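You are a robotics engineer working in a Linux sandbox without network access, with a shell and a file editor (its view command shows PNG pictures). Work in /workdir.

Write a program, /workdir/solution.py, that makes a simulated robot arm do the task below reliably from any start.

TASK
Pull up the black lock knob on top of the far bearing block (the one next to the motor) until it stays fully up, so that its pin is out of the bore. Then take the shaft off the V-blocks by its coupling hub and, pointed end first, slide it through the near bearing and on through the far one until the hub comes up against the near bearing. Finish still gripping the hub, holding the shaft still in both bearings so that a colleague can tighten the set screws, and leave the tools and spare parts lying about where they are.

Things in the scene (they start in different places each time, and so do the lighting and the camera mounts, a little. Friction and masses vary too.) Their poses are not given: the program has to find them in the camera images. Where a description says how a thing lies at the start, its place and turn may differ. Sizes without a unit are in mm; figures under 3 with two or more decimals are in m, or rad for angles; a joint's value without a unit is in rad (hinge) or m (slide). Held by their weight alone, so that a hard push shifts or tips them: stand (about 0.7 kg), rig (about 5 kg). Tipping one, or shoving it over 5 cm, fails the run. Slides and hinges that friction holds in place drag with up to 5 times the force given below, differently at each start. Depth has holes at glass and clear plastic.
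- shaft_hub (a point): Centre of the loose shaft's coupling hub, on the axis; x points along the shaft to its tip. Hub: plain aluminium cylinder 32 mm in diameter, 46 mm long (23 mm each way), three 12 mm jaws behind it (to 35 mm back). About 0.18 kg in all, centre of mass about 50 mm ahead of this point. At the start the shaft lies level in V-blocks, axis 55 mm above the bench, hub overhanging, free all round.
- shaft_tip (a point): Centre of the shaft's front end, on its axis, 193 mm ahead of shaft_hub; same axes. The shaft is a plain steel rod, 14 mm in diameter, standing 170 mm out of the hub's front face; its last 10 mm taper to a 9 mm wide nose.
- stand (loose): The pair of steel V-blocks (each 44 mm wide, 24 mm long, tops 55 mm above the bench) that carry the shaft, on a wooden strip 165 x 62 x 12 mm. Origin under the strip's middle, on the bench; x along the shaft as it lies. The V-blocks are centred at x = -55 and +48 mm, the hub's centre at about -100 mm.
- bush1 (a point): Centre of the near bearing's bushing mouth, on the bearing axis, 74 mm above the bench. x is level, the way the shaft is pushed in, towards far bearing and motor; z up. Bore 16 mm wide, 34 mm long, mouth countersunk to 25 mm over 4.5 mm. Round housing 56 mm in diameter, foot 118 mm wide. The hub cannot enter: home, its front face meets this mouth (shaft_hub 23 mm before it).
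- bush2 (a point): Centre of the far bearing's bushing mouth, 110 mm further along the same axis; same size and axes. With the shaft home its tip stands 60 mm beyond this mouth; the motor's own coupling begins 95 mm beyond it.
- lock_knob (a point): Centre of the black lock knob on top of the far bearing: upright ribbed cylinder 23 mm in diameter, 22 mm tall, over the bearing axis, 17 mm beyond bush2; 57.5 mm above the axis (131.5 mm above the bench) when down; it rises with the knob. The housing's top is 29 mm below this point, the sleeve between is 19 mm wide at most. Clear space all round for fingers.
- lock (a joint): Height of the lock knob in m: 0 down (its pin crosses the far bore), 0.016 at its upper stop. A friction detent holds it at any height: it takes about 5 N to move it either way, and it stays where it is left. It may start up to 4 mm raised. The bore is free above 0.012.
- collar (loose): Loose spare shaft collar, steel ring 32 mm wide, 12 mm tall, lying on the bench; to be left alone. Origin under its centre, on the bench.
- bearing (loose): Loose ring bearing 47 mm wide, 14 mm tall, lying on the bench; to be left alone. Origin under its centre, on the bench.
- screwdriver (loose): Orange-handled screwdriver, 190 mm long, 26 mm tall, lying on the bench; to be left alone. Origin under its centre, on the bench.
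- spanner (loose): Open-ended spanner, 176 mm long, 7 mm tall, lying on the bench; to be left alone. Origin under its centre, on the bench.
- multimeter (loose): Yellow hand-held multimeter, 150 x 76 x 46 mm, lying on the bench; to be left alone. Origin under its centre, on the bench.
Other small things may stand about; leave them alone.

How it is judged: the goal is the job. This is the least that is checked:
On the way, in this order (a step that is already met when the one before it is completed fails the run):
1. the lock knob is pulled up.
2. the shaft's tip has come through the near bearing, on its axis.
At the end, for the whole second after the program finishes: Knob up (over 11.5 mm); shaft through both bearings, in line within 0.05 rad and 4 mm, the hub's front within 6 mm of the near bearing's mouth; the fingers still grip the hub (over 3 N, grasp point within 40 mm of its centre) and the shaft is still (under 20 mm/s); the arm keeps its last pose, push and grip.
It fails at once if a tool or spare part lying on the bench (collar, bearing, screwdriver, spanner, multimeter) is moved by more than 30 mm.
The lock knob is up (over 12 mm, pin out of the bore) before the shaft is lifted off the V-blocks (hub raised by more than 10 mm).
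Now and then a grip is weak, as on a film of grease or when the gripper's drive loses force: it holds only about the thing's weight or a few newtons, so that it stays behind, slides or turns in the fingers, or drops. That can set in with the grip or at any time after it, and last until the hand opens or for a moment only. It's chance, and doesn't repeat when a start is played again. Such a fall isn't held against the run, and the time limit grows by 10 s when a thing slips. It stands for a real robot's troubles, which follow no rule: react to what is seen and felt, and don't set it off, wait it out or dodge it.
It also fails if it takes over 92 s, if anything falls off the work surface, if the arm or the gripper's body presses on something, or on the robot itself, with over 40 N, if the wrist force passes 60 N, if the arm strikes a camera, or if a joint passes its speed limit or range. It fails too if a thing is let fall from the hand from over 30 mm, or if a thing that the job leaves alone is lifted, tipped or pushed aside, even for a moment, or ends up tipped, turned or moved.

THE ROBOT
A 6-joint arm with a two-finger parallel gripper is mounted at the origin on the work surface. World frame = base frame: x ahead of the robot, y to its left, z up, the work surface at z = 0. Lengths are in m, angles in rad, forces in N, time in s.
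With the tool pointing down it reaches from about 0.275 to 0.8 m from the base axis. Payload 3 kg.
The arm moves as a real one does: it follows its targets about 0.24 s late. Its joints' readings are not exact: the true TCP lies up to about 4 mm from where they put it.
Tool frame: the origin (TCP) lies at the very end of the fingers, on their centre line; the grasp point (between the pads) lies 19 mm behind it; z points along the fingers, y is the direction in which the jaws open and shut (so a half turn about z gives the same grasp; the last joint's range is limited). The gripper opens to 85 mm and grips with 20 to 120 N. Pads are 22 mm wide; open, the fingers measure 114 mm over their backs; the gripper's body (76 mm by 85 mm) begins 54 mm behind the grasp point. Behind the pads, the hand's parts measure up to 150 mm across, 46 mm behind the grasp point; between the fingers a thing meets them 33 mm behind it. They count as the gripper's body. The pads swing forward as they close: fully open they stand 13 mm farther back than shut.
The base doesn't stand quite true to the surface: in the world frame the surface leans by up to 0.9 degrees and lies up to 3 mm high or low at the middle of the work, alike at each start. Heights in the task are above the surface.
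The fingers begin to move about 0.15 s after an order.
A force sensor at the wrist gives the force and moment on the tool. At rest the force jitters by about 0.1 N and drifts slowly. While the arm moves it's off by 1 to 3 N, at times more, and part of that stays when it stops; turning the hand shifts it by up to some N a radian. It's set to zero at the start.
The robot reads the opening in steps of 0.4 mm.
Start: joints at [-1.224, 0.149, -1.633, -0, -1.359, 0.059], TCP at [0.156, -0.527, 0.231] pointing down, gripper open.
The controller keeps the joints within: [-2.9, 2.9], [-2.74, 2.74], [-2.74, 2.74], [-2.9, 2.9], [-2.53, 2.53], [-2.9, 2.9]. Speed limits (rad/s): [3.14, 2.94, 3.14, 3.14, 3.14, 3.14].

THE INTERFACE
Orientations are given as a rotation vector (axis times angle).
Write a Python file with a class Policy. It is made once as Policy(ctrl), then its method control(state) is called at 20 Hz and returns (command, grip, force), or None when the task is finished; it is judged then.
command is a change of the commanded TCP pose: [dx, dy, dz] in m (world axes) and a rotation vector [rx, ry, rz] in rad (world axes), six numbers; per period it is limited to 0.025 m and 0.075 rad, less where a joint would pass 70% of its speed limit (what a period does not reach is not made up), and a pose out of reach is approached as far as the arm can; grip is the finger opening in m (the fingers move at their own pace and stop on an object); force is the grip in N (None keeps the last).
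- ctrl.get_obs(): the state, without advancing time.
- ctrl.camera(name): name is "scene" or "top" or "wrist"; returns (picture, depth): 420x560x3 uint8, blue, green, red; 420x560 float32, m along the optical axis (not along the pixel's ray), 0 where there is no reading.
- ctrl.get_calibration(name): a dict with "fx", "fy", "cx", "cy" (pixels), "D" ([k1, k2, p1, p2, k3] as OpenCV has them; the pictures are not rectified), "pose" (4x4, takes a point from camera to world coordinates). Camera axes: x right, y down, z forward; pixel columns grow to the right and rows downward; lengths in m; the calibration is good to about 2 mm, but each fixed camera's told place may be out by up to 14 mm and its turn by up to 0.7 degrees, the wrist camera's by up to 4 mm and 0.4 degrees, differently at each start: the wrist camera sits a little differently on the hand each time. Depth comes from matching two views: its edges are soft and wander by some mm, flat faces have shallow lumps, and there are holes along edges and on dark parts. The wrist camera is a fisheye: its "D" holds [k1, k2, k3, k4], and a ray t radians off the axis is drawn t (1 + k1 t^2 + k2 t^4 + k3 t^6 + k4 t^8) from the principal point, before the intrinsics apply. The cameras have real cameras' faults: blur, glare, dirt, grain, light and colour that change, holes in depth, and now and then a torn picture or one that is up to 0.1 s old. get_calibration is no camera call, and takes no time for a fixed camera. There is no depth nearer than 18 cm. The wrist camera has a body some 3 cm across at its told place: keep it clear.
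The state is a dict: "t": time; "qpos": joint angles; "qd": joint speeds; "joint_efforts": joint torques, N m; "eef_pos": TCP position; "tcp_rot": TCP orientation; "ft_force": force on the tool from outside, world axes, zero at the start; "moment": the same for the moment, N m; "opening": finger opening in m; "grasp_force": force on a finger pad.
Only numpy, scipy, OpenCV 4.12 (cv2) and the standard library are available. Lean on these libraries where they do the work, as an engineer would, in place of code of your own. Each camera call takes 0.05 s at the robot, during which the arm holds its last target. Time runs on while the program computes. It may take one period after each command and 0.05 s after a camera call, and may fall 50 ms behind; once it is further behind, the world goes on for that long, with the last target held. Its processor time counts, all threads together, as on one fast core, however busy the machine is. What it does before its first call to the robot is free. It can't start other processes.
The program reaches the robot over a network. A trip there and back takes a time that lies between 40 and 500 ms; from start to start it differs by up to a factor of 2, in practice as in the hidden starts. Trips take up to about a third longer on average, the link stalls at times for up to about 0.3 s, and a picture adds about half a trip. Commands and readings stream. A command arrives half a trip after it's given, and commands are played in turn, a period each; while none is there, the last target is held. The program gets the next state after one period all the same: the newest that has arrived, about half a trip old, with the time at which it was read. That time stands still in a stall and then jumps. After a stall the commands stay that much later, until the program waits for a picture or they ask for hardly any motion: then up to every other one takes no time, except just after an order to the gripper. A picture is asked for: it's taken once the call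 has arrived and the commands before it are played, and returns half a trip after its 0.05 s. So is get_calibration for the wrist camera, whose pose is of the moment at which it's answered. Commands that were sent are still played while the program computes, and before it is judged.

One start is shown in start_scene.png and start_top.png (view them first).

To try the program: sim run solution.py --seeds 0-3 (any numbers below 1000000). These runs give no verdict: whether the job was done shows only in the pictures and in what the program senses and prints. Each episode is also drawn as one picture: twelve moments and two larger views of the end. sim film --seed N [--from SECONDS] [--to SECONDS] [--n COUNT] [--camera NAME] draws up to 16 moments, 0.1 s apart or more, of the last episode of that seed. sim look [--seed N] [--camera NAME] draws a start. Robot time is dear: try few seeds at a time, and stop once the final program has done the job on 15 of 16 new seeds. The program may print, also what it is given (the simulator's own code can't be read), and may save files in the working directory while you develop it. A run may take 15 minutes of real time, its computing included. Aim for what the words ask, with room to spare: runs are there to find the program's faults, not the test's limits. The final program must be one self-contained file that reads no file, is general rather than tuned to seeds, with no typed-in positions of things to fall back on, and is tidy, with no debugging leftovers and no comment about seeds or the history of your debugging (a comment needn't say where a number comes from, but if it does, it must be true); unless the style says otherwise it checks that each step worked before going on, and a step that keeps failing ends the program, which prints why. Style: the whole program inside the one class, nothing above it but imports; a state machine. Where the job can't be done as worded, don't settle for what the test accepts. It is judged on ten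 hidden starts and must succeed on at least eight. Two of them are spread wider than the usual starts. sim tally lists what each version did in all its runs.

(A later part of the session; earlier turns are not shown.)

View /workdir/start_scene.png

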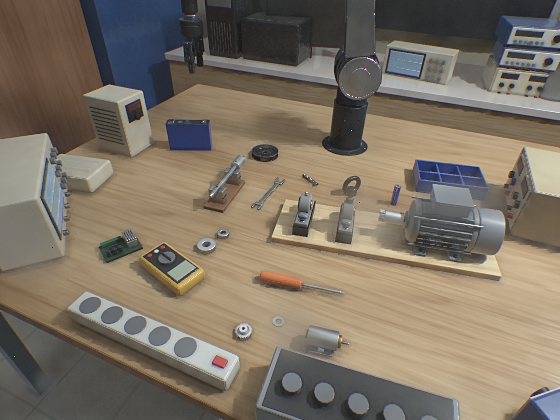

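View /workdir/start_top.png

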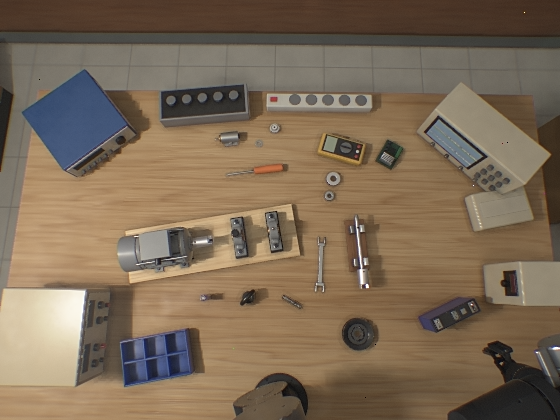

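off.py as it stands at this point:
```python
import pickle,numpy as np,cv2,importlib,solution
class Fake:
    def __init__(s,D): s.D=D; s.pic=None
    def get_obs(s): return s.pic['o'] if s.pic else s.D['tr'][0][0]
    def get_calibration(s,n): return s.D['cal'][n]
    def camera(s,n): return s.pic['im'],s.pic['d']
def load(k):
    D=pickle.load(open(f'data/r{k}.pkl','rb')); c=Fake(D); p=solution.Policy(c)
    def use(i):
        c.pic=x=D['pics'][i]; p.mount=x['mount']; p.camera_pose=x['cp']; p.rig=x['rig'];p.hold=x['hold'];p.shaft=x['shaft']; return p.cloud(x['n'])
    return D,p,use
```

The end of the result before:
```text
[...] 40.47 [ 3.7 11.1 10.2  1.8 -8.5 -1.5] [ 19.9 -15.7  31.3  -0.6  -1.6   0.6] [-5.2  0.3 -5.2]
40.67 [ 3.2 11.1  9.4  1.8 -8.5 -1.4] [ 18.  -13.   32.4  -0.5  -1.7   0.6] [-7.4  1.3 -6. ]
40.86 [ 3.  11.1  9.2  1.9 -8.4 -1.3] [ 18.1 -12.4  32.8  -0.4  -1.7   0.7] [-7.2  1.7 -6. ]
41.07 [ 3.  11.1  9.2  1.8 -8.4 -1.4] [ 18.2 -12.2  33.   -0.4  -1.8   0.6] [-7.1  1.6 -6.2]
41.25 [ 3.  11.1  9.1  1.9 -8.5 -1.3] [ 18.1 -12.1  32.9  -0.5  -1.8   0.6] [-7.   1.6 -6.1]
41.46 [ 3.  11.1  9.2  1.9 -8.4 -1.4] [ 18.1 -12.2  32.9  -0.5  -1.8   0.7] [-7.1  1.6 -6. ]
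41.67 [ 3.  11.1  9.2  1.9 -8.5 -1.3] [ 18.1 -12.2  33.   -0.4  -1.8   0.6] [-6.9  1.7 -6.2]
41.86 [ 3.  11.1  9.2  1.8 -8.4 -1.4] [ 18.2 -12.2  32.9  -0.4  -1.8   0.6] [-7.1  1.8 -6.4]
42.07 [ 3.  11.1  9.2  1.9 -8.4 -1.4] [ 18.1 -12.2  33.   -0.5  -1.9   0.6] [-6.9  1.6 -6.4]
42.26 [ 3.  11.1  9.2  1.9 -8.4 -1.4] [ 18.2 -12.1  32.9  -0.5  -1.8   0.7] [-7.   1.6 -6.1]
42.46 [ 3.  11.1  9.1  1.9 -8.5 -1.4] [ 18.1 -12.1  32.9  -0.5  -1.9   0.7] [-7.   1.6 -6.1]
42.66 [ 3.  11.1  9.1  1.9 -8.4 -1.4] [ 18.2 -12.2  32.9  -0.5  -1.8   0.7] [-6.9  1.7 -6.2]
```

```bash
cd /workdir; cat > solution.py <<'E'
import cv2
import numpy as np
from scipy.optimize import least_squares
from scipy.spatial.transform import Rotation


class Policy:
    """Pulls up the lock knob, then slides the shaft through both bearings and holds it there.

    A state machine: each state is a generator that yields one motion command per period and
    returns the next state (None ends the program).

        survey > measure_rig > pull_knob > check_knob > locate_shaft > grasp_hub > lift
               > check_hold > carry > check_hold > insert > hold_still
        after a slip or a jam:  put_down > release > find_shaft > locate_shaft > ...

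    Everything is found in the depth pictures. Poses are 4x4 matrices. The rig's frame lies on the
    bench under the near bearing's mouth, the shaft's at the hub's centre; x is along the axis.
    """

    DT = 0.05
    MAX_FAILURES = 4            # of any one state

    # The parts.
    AXIS_HEIGHT = 0.074
    BORE_MIDDLE = 0.017
    KNOB_X = 0.127
    KNOB_TOP = 0.1425
    KNOB_STROKE = 0.016
    V_HEIGHT = 0.055
    V_BLOCKS = (0.045, 0.148)
    HUB_RADIUS = 0.016
    HUB_FRONT = 0.023
    ROD_RADIUS = 0.007
    TIP = 0.193
    HOME = TIP - HUB_FRONT      # the tip's depth beyond the near mouth with the shaft home
    WEIGHT = 1.8

    # The arm.
    SHOULDER_HEIGHT = 0.2825
    UPPER_ARM = 0.377
    JOINT_STIFFNESS = (5000.0, 2500.0)      # shoulder and elbow, N m/rad
    MAX_TWIST = 2.65

    # The way the job is done.
    AJAR = 0.056
    KNOB_GRIP = 50.0
    HUB_GRIP = 100.0
    PAD_DEPTH = 0.015           # how far the finger tips reach past the hub's axis
    RIG_VIEW = 0.235
    CARRY_HEIGHT = 0.10
    STANDOFF = 0.022
    MAX_LEAN = 0.6              # of the hand, to make up for a shaft that has turned in it
    SEAT_FORCE = 4.0
    JAM_FORCE = 9.0

    def __init__(self, ctrl):
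        self.ctrl = ctrl
        self.state = ctrl.get_obs()
        self.history = [self.state]
        self.target = self.tool()
        self.grip, self.force = 0.085, self.KNOB_GRIP

        self.rays, self.camera_pose = {}, {}
        for name in ("top", "scene", "wrist"):
            calibration = ctrl.get_calibration(name)
            self.rays[name] = self.pixel_rays(calibration, fisheye=name == "wrist")
            self.camera_pose[name] = np.array(calibration["pose"])
        self.mount = np.linalg.inv(self.tool()) @ self.camera_pose.pop("wrist")

        self.first_views = {}       # per fixed camera: its points, and the rig's pose among them
        self.ground = None          # height map of all that stands about, without the shaft
        self.rig = None
        self.knob = 0.0             # how far the knob is raised
        self.shaft = None           # where the shaft last lay
        self.shaft_lost = False
        self.hold = None            # the shaft's pose in the tool frame
        self.slipped = False        # whether the shaft has moved in the present grip
        self.tare = np.zeros(6)     # the wrench with the shaft hanging free in the hand

        self.failures = {}
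        self.step = self.survey()

    def control(self, state):
        self.state = state
        self.history = self.history[-20:] + [state]
        while self.step is not None:
            try:
                return next(self.step), self.grip, self.force
            except StopIteration as ended:
                self.step = ended.value() if ended.value else None
        return None

    def say(self, text):
        print(f"[{self.state['t']:5.1f} s] {self.step.__name__}: {text}")

    def fail(self, why, remedy):
        """The state that follows a failed check: the remedy, or none if this one keeps failing."""
        name = self.step.__name__
        self.failures[name] = self.failures.get(name, 0) + 1
        if self.failures[name] >= self.MAX_FAILURES:
            self.say(f"giving up after {self.MAX_FAILURES} failures, the last: {why}")
            return None
        self.say(why)
        return remedy

    # ------------------------------------------------------------------ states

    def survey(self):
        """Find the rig and the shaft roughly, with the fixed cameras."""
        yield from self.wait(self.DT)
        top, scene = self.cloud("top"), self.cloud("scene")
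        points, bench = self.level(top)
        heights = self.height_map(points, (0.5, 0.0), (0.45, 0.62), 0.005)
        turns = np.radians(np.arange(0, 360, 5))
        rig, rig_misfit = self.match(heights, self.rig_relief, (-0.04, 0.30, 0.07), turns)
        shaft, shaft_misfit = self.match(heights, self.stand_relief, (-0.05, 0.21, 0.04), turns)
        print('DBG', rig_misfit, shaft_misfit)
        if rig_misfit > 0.028 or shaft_misfit > 0.022:
            return self.fail("the rig or the shaft's stand is not in the top picture", self.survey)
        self.rig = bench @ rig
        self.shaft = bench @ shaft @ self.frame(z=self.V_HEIGHT)
        self.first_views = {"top": (top, self.fit_rig(top)), "scene": (scene, self.fit_rig(scene))}
        if any(seen is None for _, seen in self.first_views.values()):
            return self.fail("the bearings do not match their model", self.survey)
        self.rig = self.first_views["top"][1]
        return self.measure_rig

    def measure_rig(self):
        """Look at the rig from two opposite sides, which also shows how the wrist camera sits."""
        views = []
        for x, yaw in ((0.10, np.pi), (0.06, 0.0)):
            yield from self.move(self.upright(self.rig @ self.frame(x, 0, self.RIG_VIEW, yaw)))
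            yield from self.settle()
            points = self.cloud("wrist")
            rig = self.fit_rig(points)
            if rig is None:
                return self.fail("the wrist camera does not make out the bearings", self.measure_rig)
            views.append((self.tool(), rig))
        knob = self.knob_height(points, rig)

        def shift(p):
            camera = self.frame(*self.mount[:3, 3])
            return camera @ self.pose([p[0], p[1], 0], [p[2], p[3], 0]) @ np.linalg.inv(camera)

        def rigs(p):
            return [tool @ shift(p) @ np.linalg.inv(tool) @ seen for tool, seen in views]

        fit = least_squares(lambda p: self.difference(*rigs(p)), np.zeros(4))
        print('DBG', fit.x.round(4), fit.fun.round(4), knob)
        if np.abs(fit.x).max() > 0.015 or np.abs(fit.fun).max() > 0.012:
            return self.fail("the two views of the rig disagree", self.measure_rig)
        self.rig = rigs(fit.x)[1]
        self.mount = shift(fit.x) @ self.mount
        self.knob = 0.0 if knob is None else knob
        self.register_fixed_cameras()
        return self.pull_knob

    def pull_knob(self):
        def over(height):
            return self.rig @ self.pose([self.KNOB_X, 0, height], [np.pi, 0, 0])

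        low = self.KNOB_TOP + self.knob - 0.023
        self.grip, self.force = self.AJAR, self.KNOB_GRIP
        yield from self.move(over(low + 0.06))
        # Arrive from below: a joint that reverses while the hand touches something sticks.
        yield from self.move(over(low - 0.006), 0.12)
        yield from self.wait(0.2)
        yield from self.move(over(low), 0.02)
        yield from self.wait(0.5)
        yield from self.settle()
        free, start = self.wrench()[:3], self.tool()[2, 3]
        yield from self.close()

        stroke, order, drag, rise = self.KNOB_STROKE - self.knob, 0.0, 0.0, 0.0
        while 0.018 < self.state["opening"] < 0.027 and order < stroke + 0.02:
            pull = free[2] - self.wrench(2)[2]
            rise = self.tool()[2, 3] - start
            if rise < stroke - 0.002:
                drag = max(drag, pull)
            if rise > stroke + 0.0005 or pull > min(drag + 5.0, 36.0):
                break
            order += np.clip(stroke - rise - 0.003, 0.0025, 0.009) * self.DT
            yield self.command(self.shifted(over(low + order), self.sag(max(pull, 0.0))))
        yield from self.wait(0.3)
        print('DBG', stroke, order, rise, drag)
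        if drag > 2.5:
            self.knob += rise
        yield from self.open()
        yield from self.move(over(low + 0.065))
        return self.check_knob

    def check_knob(self):
        """See that the knob has stayed up, and whether the rig has shifted."""
        yield from self.move(self.upright(self.rig @ self.frame(0.07, 0, self.RIG_VIEW)))
        yield from self.settle()
        points = self.cloud("wrist")
        rig = self.fit_rig(points)
        if rig is None:
            return self.fail("the wrist camera does not make out the bearings", self.check_knob)
        print('DBG moved', self.difference(np.linalg.inv(self.rig) @ rig, np.eye(4)).round(4))
        self.rig = rig
        seen = self.knob_height(points, rig)
        if seen is not None:
            self.knob = seen
        report = f"the knob is {self.knob * 1000:.1f} mm up, as {'felt' if seen is None else 'seen'}"
        if self.knob < self.KNOB_STROKE - 0.0015:
            return self.fail(report + ", not at its stop", self.pull_knob)
        self.say(report)
        return self.find_shaft if self.shaft_lost else self.locate_shaft

    def locate_shaft(self):
        """Measure the lying shaft from close above."""
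        self.shaft = self.levelled(self.shaft)
        view = self.reachable(self.upright(self.shaft @ self.frame(0.03, 0, 0.14)))
        if self.reversed(view, self.shaft):
            view = view @ self.frame(-0.11)
        view[2, 3] = max(view[2, 3], self.ground_under(view[:3, 3], 0.08) + 0.06)
        self.grip = self.AJAR
        yield from self.move(view)
        yield from self.settle()
        points = self.cloud("wrist")
        turns = self.yaw(self.shaft) + np.radians(np.arange(-15, 16, 2.5))
        guess = self.spot_shaft(points, (self.shaft @ [0.08, 0, 0, 1])[:2], 0.18, 0.003, turns)
        shaft = None if guess is None else self.fit_shaft(points, guess)
        if shaft is None:
            return self.fail("the shaft is not where it was expected", self.find_shaft)
        print('DBG shaft', self.difference(np.linalg.inv(self.level(points)[1]) @ shaft, self.frame(yaw=self.yaw(shaft))).round(4))
        moved = np.linalg.norm(self.difference(shaft, self.shaft)[:2])
        self.shaft = shaft
        if self.shaft_lost and moved > 0.006:
            return self.fail("the shaft may still be rolling", self.locate_shaft)
        self.shaft_lost = False
        return self.grasp_hub

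    def grasp_hub(self):
        pads = self.apply(self.shaft, np.array([[0, side, 0] for side in (-0.034, -0.022, 0.022, 0.034)]))
        room = self.shaft[2, 3] - max(self.ground_under(pad, 0.008) for pad in pads)
        depth = np.clip(room, 0.007, self.PAD_DEPTH)
        grasp = self.reachable(self.shaft @ self.pose([-0.002, 0, -depth], [np.pi, 0, 0]))
        yield from self.move(grasp @ self.frame(z=-0.045))
        yield from self.move(grasp, 0.08)
        yield from self.settle()
        self.tare = self.wrench() - [0, 0, self.WEIGHT, 0, 0, 0]
        self.hold = np.linalg.inv(self.tool()) @ self.shaft
        self.hold[1, 3] = 0.0       # the jaws centre the hub
        self.slipped = False
        self.force = self.HUB_GRIP
        yield from self.close()
        if not self.gripping():
            return self.fail("no firm grip on the hub", self.release)
        return self.insert if self.in_bore(self.shaft) else self.lift

    def lift(self):
        rise = max(self.rig[2, 3] + self.CARRY_HEIGHT - self.shaft[2, 3], 0.035)
        yield from self.move(self.frame(z=rise) @ self.target, 0.12, until=lambda: not self.gripping())
        return self.check_hold

    def check_hold(self):
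        """See that the shaft sits in the fingers as it should, and make up for it if not."""
        yield from self.settle()
        if self.state["opening"] < 0.008:
            return self.fail("the shaft has dropped", self.release)
        hold = self.seen_hold()
        tip = self.frame(self.TIP)
        at_rig = np.linalg.norm((self.target - self.at_bore(-self.STANDOFF))[:3, 3]) < 0.001
        turned = hold is not None and np.linalg.norm(
            (hold @ tip - self.hold @ tip)[:3, 3]) > (0.004 if at_rig else 0.008)
        if turned:
            self.hold = hold
        if not self.gripping():
            return self.fail("the grip has gone weak", self.put_down)
        if turned:
            lean = abs(np.arcsin(self.hold[2, 0]))
            if self.slipped or lean > self.MAX_LEAN or self.hold[2, 3] > -0.005 or self.over_last_place():
                return self.fail("the shaft has slipped in the fingers", self.put_down)
            self.slipped = True
            yield from self.move(self.levelled(self.target @ self.hold) @ np.linalg.inv(self.hold), 0.1, self.hold)
            return self.fail(f"the shaft has turned {lean:.2f} rad in the fingers", self.check_hold)
        self.tare = self.wrench()
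        return self.insert if at_rig else self.carry

    def carry(self):
        """Bring the tip straight to the near bearing while the hub swings round behind it."""
        above = self.at_bore(-self.STANDOFF - 0.015, z=self.CARRY_HEIGHT - self.AXIS_HEIGHT)
        slipping = self.slip_watch()
        for goal, speed in ((above, 0.25), (self.at_bore(-self.STANDOFF), 0.08)):
            if (yield from self.move(goal, speed, self.hold @ self.frame(self.TIP), until=slipping)):
                return self.fail("the shaft's weight has shifted", self.check_hold)
        return self.check_hold

    def insert(self):
        """Slide the shaft in, giving way to side forces, until the hub is felt to meet the bearing."""
        order = self.tip_depth(self.target @ self.hold)
        if order > 0:
            yield from self.move(self.at_bore(order), 0.02, self.hold)
        aside, sliding = np.zeros(2), [0.0]
        while True:
            depth = self.tip_depth(self.tool() @ self.hold)
            load = (self.wrench(3) - self.tare)[:3] @ self.rig[:3, :3]
            push = -load[0]
            if depth > self.HOME - 0.005:
                if push > np.median(sliding[-20:]) + self.SEAT_FORCE:
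                    print('DBG seat', depth, order, aside, load)
                    return self.hold_still
            elif push > self.JAM_FORCE:
                why = f"the shaft is stuck {depth * 1000:.0f} mm in"
                break
            else:
                sliding.append(push)
            if not self.gripping() or order > self.HOME + 0.008:
                why = "the hub has slipped in the fingers"
                break
            aside += (load[1:] - np.clip(load[1:], -1.5, 1.5)) * 0.0003 * self.DT
            aside = np.clip(aside, -0.007, 0.007)
            order += np.clip((self.HOME - 0.004 - order) * 2.0, 0.003, 0.022) * self.DT
            yield self.command(self.at_bore(order, *aside))

        back = self.rig[:3, 0] * (order - depth)
        yield from self.move(self.frame(*-back) @ self.target, 0.05)
        yield from self.settle()
        hold = self.seen_hold() if depth < 0.07 or not self.gripping() else None
        if self.in_bore(self.tool() @ (self.hold if hold is None else hold)):
            return self.fail(why, self.release)
        back = self.rig[:3, 0] * (depth + self.STANDOFF)
        yield from self.move(self.frame(*-back) @ self.target, 0.05)
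        return self.fail(why, self.check_hold)

    def hold_still(self):
        yield from self.wait(0.8)
        yield from self.settle()
        if not self.gripping():
            return self.fail("the grip has gone weak", self.release)
        print('DBG end', ((self.wrench() - self.tare)[:3] @ self.rig[:3, :3]).round(1), self.tip_depth(self.tool() @ self.hold))
        self.say("the shaft is home in both bearings")
        return None

    def put_down(self):
        """Lay the shaft back where it lay, or else on the bench, to grip it afresh."""
        rest = self.shaft if self.over_last_place() else self.resting_place(self.tool() @ self.hold)
        free = self.wrench()[2]
        yield from self.move(rest @ np.linalg.inv(self.hold), 0.05, self.hold,
                             until=lambda: self.wrench(2)[2] > free + 8.0)
        yield from self.settle()
        return self.release

    def release(self):
        self.shaft = self.tool() @ self.hold
        self.shaft_lost = True
        yield from self.open()
        clear = self.frame(z=self.rig[2, 3] + self.RIG_VIEW - self.target[2, 3]) @ self.target
        yield from self.move(clear, 0.2)
        return self.check_knob if self.tip_depth(self.shaft) > -0.005 and self.failures.get("insert") else self.find_shaft

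    def find_shaft(self):
        """Search the bench with all three cameras."""
        view = self.reachable(self.upright(self.levelled(self.shaft)))
        view[2, 3] = self.rig[2, 3] + 0.27
        yield from self.move(view)
        yield from self.settle()
        points = np.vstack([self.cloud(name) for name in ("top", "scene", "wrist")])
        guess = self.spot_shaft(points, self.shaft[:2, 3], 0.42, 0.005, np.radians(np.arange(0, 360, 4)))
        if guess is None:
            return self.fail("the shaft is nowhere to be seen", self.find_shaft)
        fitted = self.fit_shaft(points, guess)
        self.shaft = guess if fitted is None else fitted
        return self.locate_shaft

    # ------------------------------------------------------------------ the shaft in the hand

    def gripping(self):
        return 0.026 < self.state["opening"] < 0.036 and self.state["grasp_force"] > 0.4 * self.HUB_GRIP

    def slip_watch(self):
        """A test that comes true when the grip fails or the rod's weight stops bearing on the wrist."""
        def droop_moment(samples):
            return self.wrench(samples)[3:] @ (self.tool() @ self.hold)[:3, 1]

        held = droop_moment(5)
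        return lambda: not self.gripping() or droop_moment(4) < held - 0.07

    def at_bore(self, depth, y=0.0, z=0.0):
        """The tool pose that puts the shaft in line with the bearings, its tip at the given depth."""
        return self.rig @ self.frame(depth - self.TIP, y, self.AXIS_HEIGHT + z) @ np.linalg.inv(self.hold)

    def tip_depth(self, shaft):
        return (np.linalg.inv(self.rig) @ shaft @ [self.TIP, 0, 0, 1])[0]

    def in_bore(self, shaft):
        """Whether the shaft passes far enough through the near bearing to be carried by it."""
        middle = np.linalg.inv(shaft) @ self.rig @ [self.BORE_MIDDLE, 0, self.AXIS_HEIGHT, 1]
        return 0 < middle[0] < self.TIP - 0.005 and np.hypot(middle[1], middle[2]) < 0.01

    def over_last_place(self):
        return np.linalg.norm((self.tool() @ self.hold - self.shaft)[:2, 3]) < 0.02

    def resting_place(self, shaft):
        """The clearest pose to lay the shaft in without dragging its tip."""
        tip = (shaft @ [self.TIP, 0, 0, 1])[:3]
        tip[2] = self.ground_under(tip, 0.005) + self.ROD_RADIUS
        options = []
        for swing in np.linspace(-0.6, 0.6, 9):
            line = self.frame(*tip, self.yaw(shaft) + swing)
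            hub = self.ground_under((line @ [-self.TIP, 0, 0, 1])[:3], 0.045) + self.HUB_RADIUS + 0.003
            rod = max(self.ground_under((line @ [-x, 0, 0, 1])[:3], 0.012) for x in np.arange(0.03, 0.16, 0.02))
            pitch = np.arcsin(np.clip((max(hub, rod + self.ROD_RADIUS) - tip[2]) / self.TIP, -0.5, 0.5))
            options.append((hub + rod + 0.005 * abs(swing), line @ self.pose(turn=[0, pitch, 0])))
        return min(options, key=lambda option: option[0])[1] @ self.frame(-self.TIP)

    # ------------------------------------------------------------------ motion

    def tool(self):
        return self.pose(self.state["eef_pos"], self.state["tcp_rot"])

    def wrench(self, samples=5):
        return np.mean([np.r_[s["ft_force"], s["moment"]] for s in self.history[-samples:]], axis=0)

    def command(self, target):
        change = self.difference(target, self.target)
        self.target = target
        return change

    def wait(self, seconds, until=lambda: False):
        for _ in range(round(seconds / self.DT)):
            if until():
                break
            yield np.zeros(6)

    def settle(self):
        def arrived():
            return np.linalg.norm((self.tool() - self.target)[:3, 3]) < 0.004

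        yield from self.wait(0.3)
        yield from self.wait(1.2, lambda: arrived() and np.abs(self.state["qd"]).max() < 0.01)

    def close(self):
        self.grip = 0.0
        yield from self.wait(1.5, lambda: self.state["grasp_force"] > 0.8 * self.force)
        yield from self.wait(0.15)

    def open(self):
        self.grip = self.AJAR
        yield from self.wait(1.5, lambda: self.state["opening"] > self.AJAR - 0.004)

    def move(self, goal, speed=0.45, pivot=np.eye(4), until=lambda: False):
        """Move a point of the hand (the pivot) in a straight line. Returns True if cut short."""
        start = self.target
        a, b = start @ pivot, goal @ pivot
        spin = self.bearing(goal) - self.bearing(start) - self.twist(goal) + self.twist(start)
        lean = Rotation.from_matrix((self.frame(yaw=spin) @ a)[:3, :3].T @ b[:3, :3]).as_rotvec()
        distance = max(np.linalg.norm((goal - start)[:3, 3]), np.linalg.norm((b - a)[:3, 3]))
        seconds = max(distance / speed, abs(spin) / 1.4 + np.linalg.norm(lean) / 0.6, self.DT)
        profile = np.convolve(np.ones(int(np.ceil(seconds / self.DT))), np.ones(6))
        for share in np.cumsum(profile) / profile.sum():
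            if until():
                return True
            pose = self.frame(yaw=spin * share) @ a @ self.pose(turn=lean * share)
            pose[:3, 3] = (a + (b - a) * share)[:3, 3]
            yield self.command(pose @ np.linalg.inv(pivot))
        return False

    def twist(self, tool):
        """Roughly the last joint's angle in a downward tool pose."""
        return (self.bearing(tool) - self.yaw(tool) + np.pi) % (2 * np.pi) - np.pi

    def reachable(self, tool):
        """The pose, or the same grasp half a turn round if the last joint cannot reach it."""
        return tool if abs(self.twist(tool)) < self.MAX_TWIST else tool @ self.frame(yaw=np.pi)

    def sag(self, pull):
        """The sideways shift and tilt that offset the shoulder's and elbow's give under a pull upward."""
        q1, q2 = self.state["qpos"][:2]
        axis = np.array([-np.sin(q1), np.cos(q1), 0])
        shoulder = np.array([0, 0, self.SHOULDER_HEIGHT])
        elbow = shoulder + self.UPPER_ARM * np.array([np.sin(q2) * np.cos(q1), np.sin(q2) * np.sin(q1), np.cos(q2)])
        change = np.zeros(6)
        for joint, stiffness in zip((shoulder, elbow), self.JOINT_STIFFNESS):
            sweep = np.cross(axis, self.state["eef_pos"] - joint)
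            change += np.r_[sweep[:2], 0, axis] * sweep[2] * pull / stiffness
        return change

    # ------------------------------------------------------------------ point clouds

    @staticmethod
    def pixel_rays(c, fisheye):
        matrix = np.array([[c["fx"], 0, c["cx"]], [0, c["fy"], c["cy"]], [0, 0, 1]])
        pixels = np.dstack(np.meshgrid(np.arange(560.0), np.arange(420.0))).reshape(-1, 1, 2)
        undistort = cv2.fisheye.undistortPoints if fisheye else cv2.undistortPoints
        flat = undistort(pixels, matrix, np.array(c["D"], float)).reshape(420, 560, 2)
        return np.dstack([flat, np.ones((420, 560))])

    def cloud(self, name):
        """World points of a new picture, within the arm's workspace."""
        _, depth = self.ctrl.camera(name)
        self.state = self.ctrl.get_obs()
        camera = self.tool() @ self.mount if name == "wrist" else self.camera_pose[name]
        seen = depth > 0
        points = self.apply(camera, self.rays[name][seen] * depth[seen, None])
        return points[self.within(points, (0.05, -0.62, -0.04), (0.95, 0.62, 0.2))]

    def level(self, points):
        """Fit the bench's plane. Returns the points in the bench's frame, and that frame."""
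        low = points[::5][np.abs(points[::5, 2]) < 0.035]
        if len(low) < 100:
            return points, np.eye(4)
        terms = np.c_[low[:, :2], np.ones(len(low))]
        plane = np.array([0, 0, np.median(low[:, 2])])
        for gate in (0.012, 0.007, 0.004, 0.003, 0.003):
            near = np.abs(terms @ plane - low[:, 2]) < gate
            plane = np.linalg.lstsq(terms[near], low[near, 2], rcond=None)[0]
        bench = self.pose([0, 0, plane[2]], [plane[1], -plane[0], 0])
        return self.apply(np.linalg.inv(bench), points), bench

    @staticmethod
    def height_map(points, centre, half_size, cell):
        """The highest point in each cell, small holes filled, with the map's corner and cell size."""
        corner = np.subtract(centre, half_size)
        size = np.round(np.multiply(half_size, 2 / cell)).astype(int)
        index = np.round((points[:, :2] - corner) / cell).astype(int)
        inside = ((index >= 0) & (index < size)).all(axis=1)
        grid = np.full(size, -1.0, np.float32)
        np.maximum.at(grid, tuple(index[inside].T), points[inside, 2].astype(np.float32))
        filled = cv2.dilate(grid, np.ones((3, 3)))
        return np.where(grid > -1, grid, np.where(filled > -1, filled, 0)), corner, cell

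    def register_fixed_cameras(self):
        """Correct the fixed cameras by the measured rig, and map what lies about from their first views."""
        clouds = []
        for name, (points, seen) in self.first_views.items():
            correction = self.rig @ np.linalg.inv(seen)
            self.camera_pose[name] = correction @ self.camera_pose[name]
            clouds.append(self.apply(correction, points))
            if name == "top":
                self.shaft = correction @ self.shaft
        local = self.apply(np.linalg.inv(self.shaft), np.vstack(clouds))
        local = local[~self.within(local, (-0.055, -0.03, -0.04), (self.TIP + 0.02, 0.03, 0.04))]
        x, y = np.mgrid[-0.012:0.013:0.003, -0.021:0.022:0.003].reshape(2, -1)
        local = np.vstack([local] + [np.c_[x + block, y, 0 * x] for block in self.V_BLOCKS])
        grid, corner, cell = self.height_map(self.apply(self.shaft, local), (0.5, 0.0), (0.45, 0.62), 0.004)
        self.ground = cv2.dilate(grid, np.ones((3, 3))), corner, cell

    def ground_heights(self, places):
        grid, corner, cell = self.ground
        index = np.clip(np.round((places[:, :2] - corner) / cell).astype(int), 0, np.array(grid.shape) - 1)
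        return grid[tuple(index.T)]

    def ground_under(self, place, radius):
        """The height of the tallest thing within a radius."""
        offsets = np.mgrid[-1:1:15j, -1:1:15j].reshape(2, -1).T
        return self.ground_heights(place[:2] + radius * offsets[np.hypot(*offsets.T) <= 1]).max()

    def fresh(self, points):
        """The points that stand above the mapped ground."""
        return points[points[:, 2] > self.ground_heights(points) + 0.005]

    # ------------------------------------------------------------------ finding things

    def match(self, heights, relief, extent, turns):
        """The level pose at which a relief best fits a height map, and the rms misfit."""
        grid, corner, cell = heights
        back, front, side = extent
        middle = (back + front) / 2
        n = int(np.hypot(front - middle, side) / cell) + 1
        u, v = np.mgrid[-n:n + 1, -n:n + 1] * cell
        found = []
        for turn in turns:
            x = u * np.cos(turn) + v * np.sin(turn) + middle
            y = np.abs(v * np.cos(turn) - u * np.sin(turn))
            mask = ((x > back) & (x < front) & (y < side)).astype(np.float32)
            cost = cv2.matchTemplate(grid, relief(x, y).astype(np.float32), cv2.TM_SQDIFF, mask=mask)
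            index = np.unravel_index(cost.argmin(), cost.shape)
            found.append((cost.min() / mask.sum(), *(corner + np.add(index, n) * cell), turn))
        cost, x, y, turn = min(found)
        return self.frame(x, y, 0, turn) @ self.frame(-middle), np.sqrt(max(cost, 0))

    def rig_relief(self, x, y):
        """Heights of knob, housings, feet, motor and coupling, on their board."""
        block = np.minimum(np.abs(x - self.BORE_MIDDLE), np.abs(x - self.KNOB_X))
        return np.select(
            [np.hypot(x - self.KNOB_X, y) < 0.012, (block < 0.015) & (y < 0.028), (block < 0.02) & (y < 0.062),
             (x > 0.275) & (y < 0.055), (x > 0.205) & (y < 0.017)],
            [0.144, 0.098, 0.058, 0.12, 0.087], 0.018)

    def stand_relief(self, x, y):
        """Heights of hub, rod, V-blocks and strip."""
        block = np.minimum(np.abs(x - self.V_BLOCKS[0]), np.abs(x - self.V_BLOCKS[1]))
        outline = self.shaft_outline(x, y)
        return np.select(
            [outline & (x < self.HUB_FRONT), outline, (block < 0.012) & (y < 0.022),
             (np.abs(x - 0.1) < 0.0825) & (y < 0.031)],
            [0.068, 0.06, self.V_HEIGHT, 0.012], 0.0)

    def shaft_outline(self, x, y):
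        return (x > -0.033) & (x < self.TIP) & (y < np.where(x < self.HUB_FRONT, self.HUB_RADIUS, 0.008))

    @staticmethod
    def solid(*faces):
        """Signed distance to a solid, from the signed distances to its faces."""
        faces = np.stack(faces)
        return np.linalg.norm(np.maximum(faces, 0), axis=0) + np.minimum(faces.max(axis=0), 0)

    def rig_distance(self, points):
        x, y, z = points[:, 0], np.abs(points[:, 1]), points[:, 2]
        block = np.minimum(np.abs(x - self.BORE_MIDDLE), np.abs(x - self.KNOB_X))
        radius = np.hypot(y, z - self.AXIS_HEIGHT)
        return np.min([
            self.solid(block - 0.020, y - 0.063, z - 0.044),                # spacers
            self.solid(block - 0.018, y - 0.059, z - 0.056),                # feet
            self.solid(block - 0.011, y - 0.040, z - 0.066),                # shoulders
            self.solid(np.hypot(block, y - 0.047) - 0.006, z - 0.064),      # bolts
            self.solid(block - 0.013, radius - 0.028),                      # housings
            self.solid(block - 0.017, radius - 0.013),                      # bushings
            self.solid(np.abs(x - 0.24) - 0.023, radius - 0.016)], axis=0)  # the motor's coupling

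    def shaft_distance(self, points):
        x, radius = points[:, 0], np.hypot(points[:, 1], points[:, 2])
        taper = 0.25 * np.clip(x - self.TIP + 0.01, 0, 0.01)
        return np.minimum(self.solid(np.abs(x) - self.HUB_FRONT, radius - self.HUB_RADIUS),
                          self.solid(-x, x - self.TIP, radius - self.ROD_RADIUS + taper))

    def refine(self, points, pose, distance, box, freedoms, gates):
        """Fit a model's pose to the points in a box around it, through ever narrower gates.

        The freedoms index [x, y, z, rx, ry, rz]. Returns the pose and, in its frame, the points used.
        """
        def change(values):
            full = np.zeros(6)
            full[freedoms] = values
            return self.pose(full[:3], full[3:])

        local = self.apply(np.linalg.inv(pose), points)
        points = points[self.within(local, np.subtract(box[0], 0.04), np.add(box[1], 0.04))]
        for gate in gates:
            local = self.apply(np.linalg.inv(pose), points)
            local = local[self.within(local, *box)]
            local = local[np.abs(distance(local)) < gate]
            if len(local) < 20:
                break
            sample = local[::len(local) // 1500 + 1]
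            fit = least_squares(lambda p: distance(self.apply(np.linalg.inv(change(p)), sample)),
                                np.zeros(len(freedoms)), loss="soft_l1" if gate > 0.005 else "cauchy",
                                f_scale=0.001, x_scale=np.where(np.array(freedoms) < 3, 0.01, 0.1), max_nfev=25)
            pose = pose @ change(fit.x)
        return pose, local

    def fit_rig(self, points):
        """The rig's pose, starting from the last known one; None if both bearings are not made out."""
        points, bench = self.level(points)
        guess = np.linalg.inv(bench) @ self.rig
        pose, used = self.refine(points, self.frame(*guess[:2, 3], 0, self.yaw(guess)), self.rig_distance,
                                 ((-0.04, -0.095, 0.03), (0.255, 0.095, 0.106)), [0, 1, 5], (0.035, 0.01, 0.003))
        housings = [self.within(used, (x - 0.015, -0.03, 0.085), (x + 0.015, 0.03, 0.106)).sum()
                    for x in (self.BORE_MIDDLE, self.KNOB_X)]
        print('DBG rig', len(used), housings)
        return bench @ pose if min(housings) >= max(10, 0.015 * len(used)) else None

    def knob_height(self, points, rig):
        """How far the knob is raised; None if its dark top gives no depth."""
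        x, y, z = self.apply(np.linalg.inv(rig), points).T
        top = z[(np.hypot(x - self.KNOB_X, y) < 0.008) & (z > self.KNOB_TOP - 0.006)]
        return np.median(top) - self.KNOB_TOP if len(top) >= 15 else None

    def spot_shaft(self, points, centre, reach, cell, turns):
        """The shaft's rough pose, from its outline among the points that stand above the ground."""
        points = self.fresh(points[points[:, 2] < 0.13])
        marks = np.c_[points[:, :2], np.ones(len(points))]
        grid, corner, cell = self.height_map(marks, centre, (reach, reach), cell)
        grid = cv2.erode(grid, np.ones((3, 3)))     # undoes the filling around the outline
        pose, misfit = self.match((grid, corner, cell), self.shaft_outline, (-0.05, 0.21, 0.028), turns)
        x, y, z = self.apply(np.linalg.inv(pose), points).T
        radius = np.where(x < self.HUB_FRONT, self.HUB_RADIUS, self.ROD_RADIUS)
        crest = (np.abs(y) < 0.006) & (x > -0.02) & (x < self.TIP)
        print('DBG spot', misfit, crest.sum())
        if crest.sum() < 30 or misfit > 0.55:
            return None
        line = least_squares(lambda p: (p[0] - p[1] * x + radius - z)[crest], [np.median(z[crest]), 0],
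                             loss="soft_l1", f_scale=0.001).x
        return pose @ self.pose([0, 0, line[0]], [0, np.arctan(line[1]), 0])

    def fit_shaft(self, points, guess):
        """The lying shaft's pose from its upper side; None if hub and rod are not both made out."""
        pose, used = self.refine(points, guess, self.shaft_distance, ((-0.024, -0.022, 0.002), (0.2, 0.022, 0.024)),
                                 [0, 1, 2, 4, 5], (0.008, 0.003, 0.002))
        hub = (used[:, 0] < self.HUB_FRONT) & (used[:, 2] > 0.01)
        print('DBG fit', hub.sum(), (used[:, 0] > 0.06).sum())
        return pose if hub.sum() >= 60 and (used[:, 0] > 0.06).sum() >= 60 else None

    def seen_hold(self):
        """The shaft's pose in the tool frame as the fixed cameras see it; None if the rod is hidden."""
        points = self.fresh(self.cloud("scene"))
        expected = self.tool() @ self.hold
        local = self.apply(np.linalg.inv(expected), points)
        reach = np.hypot(local[:, 0], local[:, 2])
        local = local[(np.abs(local[:, 1]) < 0.012) & (reach > 0.06) & (reach < 0.21)]
        pitches = np.arange(-0.7, 1.3, 0.02)
        counts = [self.within(self.apply(self.pose(turn=[0, -pitch, 0]), local),
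                              (0.06, -1, -0.003), (0.2, 1, 0.009)).sum() for pitch in pitches]
        pose, used = self.refine(points, expected @ self.pose(turn=[0, pitches[np.argmax(counts)], 0]),
                                 self.shaft_distance, ((0.035, -0.015, -0.015), (0.185, 0.015, 0.015)),
                                 [1, 2, 4], (0.008, 0.003))
        if len(used) < 30 or np.ptp(used[:, 0]) < 0.06:
            print('DBG hold unseen', len(used))
            return None
        print('DBG hold', len(used), self.difference(np.linalg.inv(expected) @ pose, np.eye(4)).round(4), (np.linalg.inv(expected) @ pose @ [self.TIP, 0, 0, 1])[2].round(4))
        hold = np.linalg.inv(self.tool()) @ pose
        hold[1, 3] = 0.0
        return hold

    # ------------------------------------------------------------------ geometry

    @staticmethod
    def pose(place=(0, 0, 0), turn=(0, 0, 0)):
        matrix = np.eye(4)
        matrix[:3, :3] = cv2.Rodrigues(np.array(turn, float))[0]
        matrix[:3, 3] = place
        return matrix

    def frame(self, x=0.0, y=0.0, z=0.0, yaw=0.0):
        return self.pose([x, y, z], [0, 0, yaw])

    def levelled(self, pose):
        return self.frame(*pose[:3, 3], self.yaw(pose))

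    def upright(self, pose):
        """The tool pointing straight down at a pose's place, its x axis along the pose's."""
        return self.levelled(pose) @ self.pose(turn=[np.pi, 0, 0])

    def shifted(self, pose, change):
        return self.pose(pose[:3, 3] + change[:3], change[3:]) @ self.frame(*-pose[:3, 3]) @ pose

    @staticmethod
    def difference(a, b):
        return np.r_[(a - b)[:3, 3], Rotation.from_matrix(a[:3, :3] @ b[:3, :3].T).as_rotvec()]

    @staticmethod
    def reversed(a, b):
        return a[:3, 0] @ b[:3, 0] < 0

    @staticmethod
    def apply(pose, points):
        return points @ pose[:3, :3].T + pose[:3, 3]

    @staticmethod
    def within(points, low, high):
        return ((points > low) & (points < high)).all(axis=1)

    @staticmethod
    def yaw(pose):
        return np.arctan2(pose[1, 0], pose[0, 0])

    @staticmethod
    def bearing(pose):
        return np.arctan2(pose[1, 3], pose[0, 3])
E
cat > off.py <<'E'
import pickle,numpy as np,cv2,importlib,solution,time
class Fake:
    def __init__(s,D): s.D=D; s.pic=None; s.queue=[]
    def get_obs(s): return s.pic['o'] if s.pic else s.D['tr'][0][0]
    def get_calibration(s,n): return s.D['cal'][n]
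    def camera(s,n):
        if s.queue: s.pic=s.D['pics'][s.queue.pop(0)]
        assert s.pic['n']==n
        return s.pic['im'],s.pic['d']
def load(k):
    D=pickle.load(open(f'data/r{k}.pkl','rb')); c=Fake(D); p=solution.Policy(c)
    c.queue=[0,1]; list(p.survey()); p.rough=p.rig
    c.queue=[2,3]; list(p.measure_rig()); c.queue=[]
    def use(i):
        c.pic=x=D['pics'][i]; p.rig=x['rig'];p.hold=x['hold'];p.shaft=x['shaft']; return p.cloud(x['n'])
    return D,p,use
E
python3 -c "
from off import *
t=time.time();D,p,use=load(3);print(time.time()-t)
s=p.shaft;P=use(6);t=time.time()
g=p.spot_shaft(P,(s@[.08,0,0,1])[:2],.18,.003,p.yaw(s)+np.radians(np.arange(-15,16,2.5)));f=p.fit_shaft(P,g);print(time.time()-t)
print(p.difference(s,f),p.difference(g,f),p.difference(f,D['keep']['shaft']))
for i in (7,9): use(i);p.seen_hold()
print('ground',p.ground_under(np.array([.45,-.35]),.02)-(p.level(P)[1]@[.45,-.35,0,1])[2])
P=use(2); r0=p.fit_rig(P); rng=np.random.default_rng(0)
for k in range(12):
  d=rng.uniform(-1,1,3)*[.03,.03,.06]; p.rig=r0@p.frame(d[0],d[1],0,d[2]); r=p.fit_rig(P); print(d.round(3),None if r is None else p.difference(r,r0).round(4))
cv2.imwrite('m.png',cv2.resize(cv2.applyColorMap(np.clip((p.ground[0]+.01)*2500,0,255).astype(np.uint8),cv2.COLORMAP_TURBO),None,fx=3,fy=3,interpolation=0))
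"
```

View /workdir/m.png

```text
DBG 0.014696241 0.01512254
DBG rig 787 [np.int64(70), np.int64(36)]
DBG rig 1625 [np.int64(154), np.int64(150)]
DBG rig 4645 [np.int64(855), np.int64(425)]
DBG rig 4610 [np.int64(581), np.int64(282)]
DBG [ 0.0019  0.0025 -0.0026  0.    ] [ 0.      0.      0.0001  0.      0.     -0.0004] 0.0025975629264748112
0.8605144023895264
DBG spot 0.24603088 1740
DBG fit 620 1309
0.05264592170715332
[ 0.00296009 -0.00545882 -0.00069285 -0.01039716 -0.00135288  0.04058155] [ 0.00239683  0.00098573 -0.00042035 -0.00049257  0.00365176 -0.0029434 ] [ 7.12646877e-05  8.31905783e-06  7.42696120e-06  1.36507391e-02
  1.84395352e-03 -1.11126078e-04]
DBG hold 115 [ 0.      0.0021 -0.0026  0.      0.0075  0.    ] -0.0041
DBG hold 258 [-0.0001  0.0014 -0.0025 -0.     -0.0036 -0.    ] -0.0018
ground 0.009142554813046464
DBG rig 4645 [np.int64(855), np.int64(426)]
DBG rig 4647 [np.int64(855), np.int64(426)]
[ 0.008 -0.014 -0.055] [ 0.      0.0001 -0.      0.     -0.     -0.    ]
DBG rig 4647 [np.int64(855), np.int64(426)]
[-0.029  0.019  0.05 ] [ 0.      0.0001 -0.      0.     -0.     -0.    ]
DBG rig 4644 [np.int64(855), np.int64(426)]
[0.006 0.014 0.005] [ 0.  0.  0. -0.  0.  0.]
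DBG rig 4645 [np.int64(855), np.int64(426)]
[ 0.026  0.019 -0.06 ] [-0.  0. -0.  0. -0. -0.]
DBG rig 4644 [np.int64(855), np.int64(426)]
[ 0.021 -0.028  0.028] [-0.      0.     -0.      0.     -0.     -0.0003]
DBG rig 4644 [np.int64(855), np.int64(426)]
[-0.019  0.022  0.005] [ 0.  0.  0. -0.  0.  0.]
DBG rig 4644 [np.int64(855), np.int64(426)]
[-0.012 -0.005 -0.057] [ 0.  0.  0. -0.  0.  0.]
DBG rig 4644 [np.int64(855), np.int64(426)]
[-0.023  0.01   0.018] [ 0.  0.  0. -0.  0.  0.]
DBG rig 4644 [np.int64(855), np.int64(426)]
[ 0.007 -0.007  0.06 ] [ 0.  0.  0. -0.  0.  0.]
DBG rig 4645 [np.int64(855), np.int64(426)]
[0.029 0.011 0.018] [-0.  0. -0. -0.  0.  0.]
DBG rig 4647 [np.int64(855), np.int64(426)]
[ 0.011 -0.007 -0.044] [ 0.      0.0001 -0.      0.     -0.     -0.    ]
DBG rig 4645 [np.int64(855), np.int64(426)]
[ 0.013  0.002 -0.023] [ 0.  0.  0. -0.  0.  0.]
```

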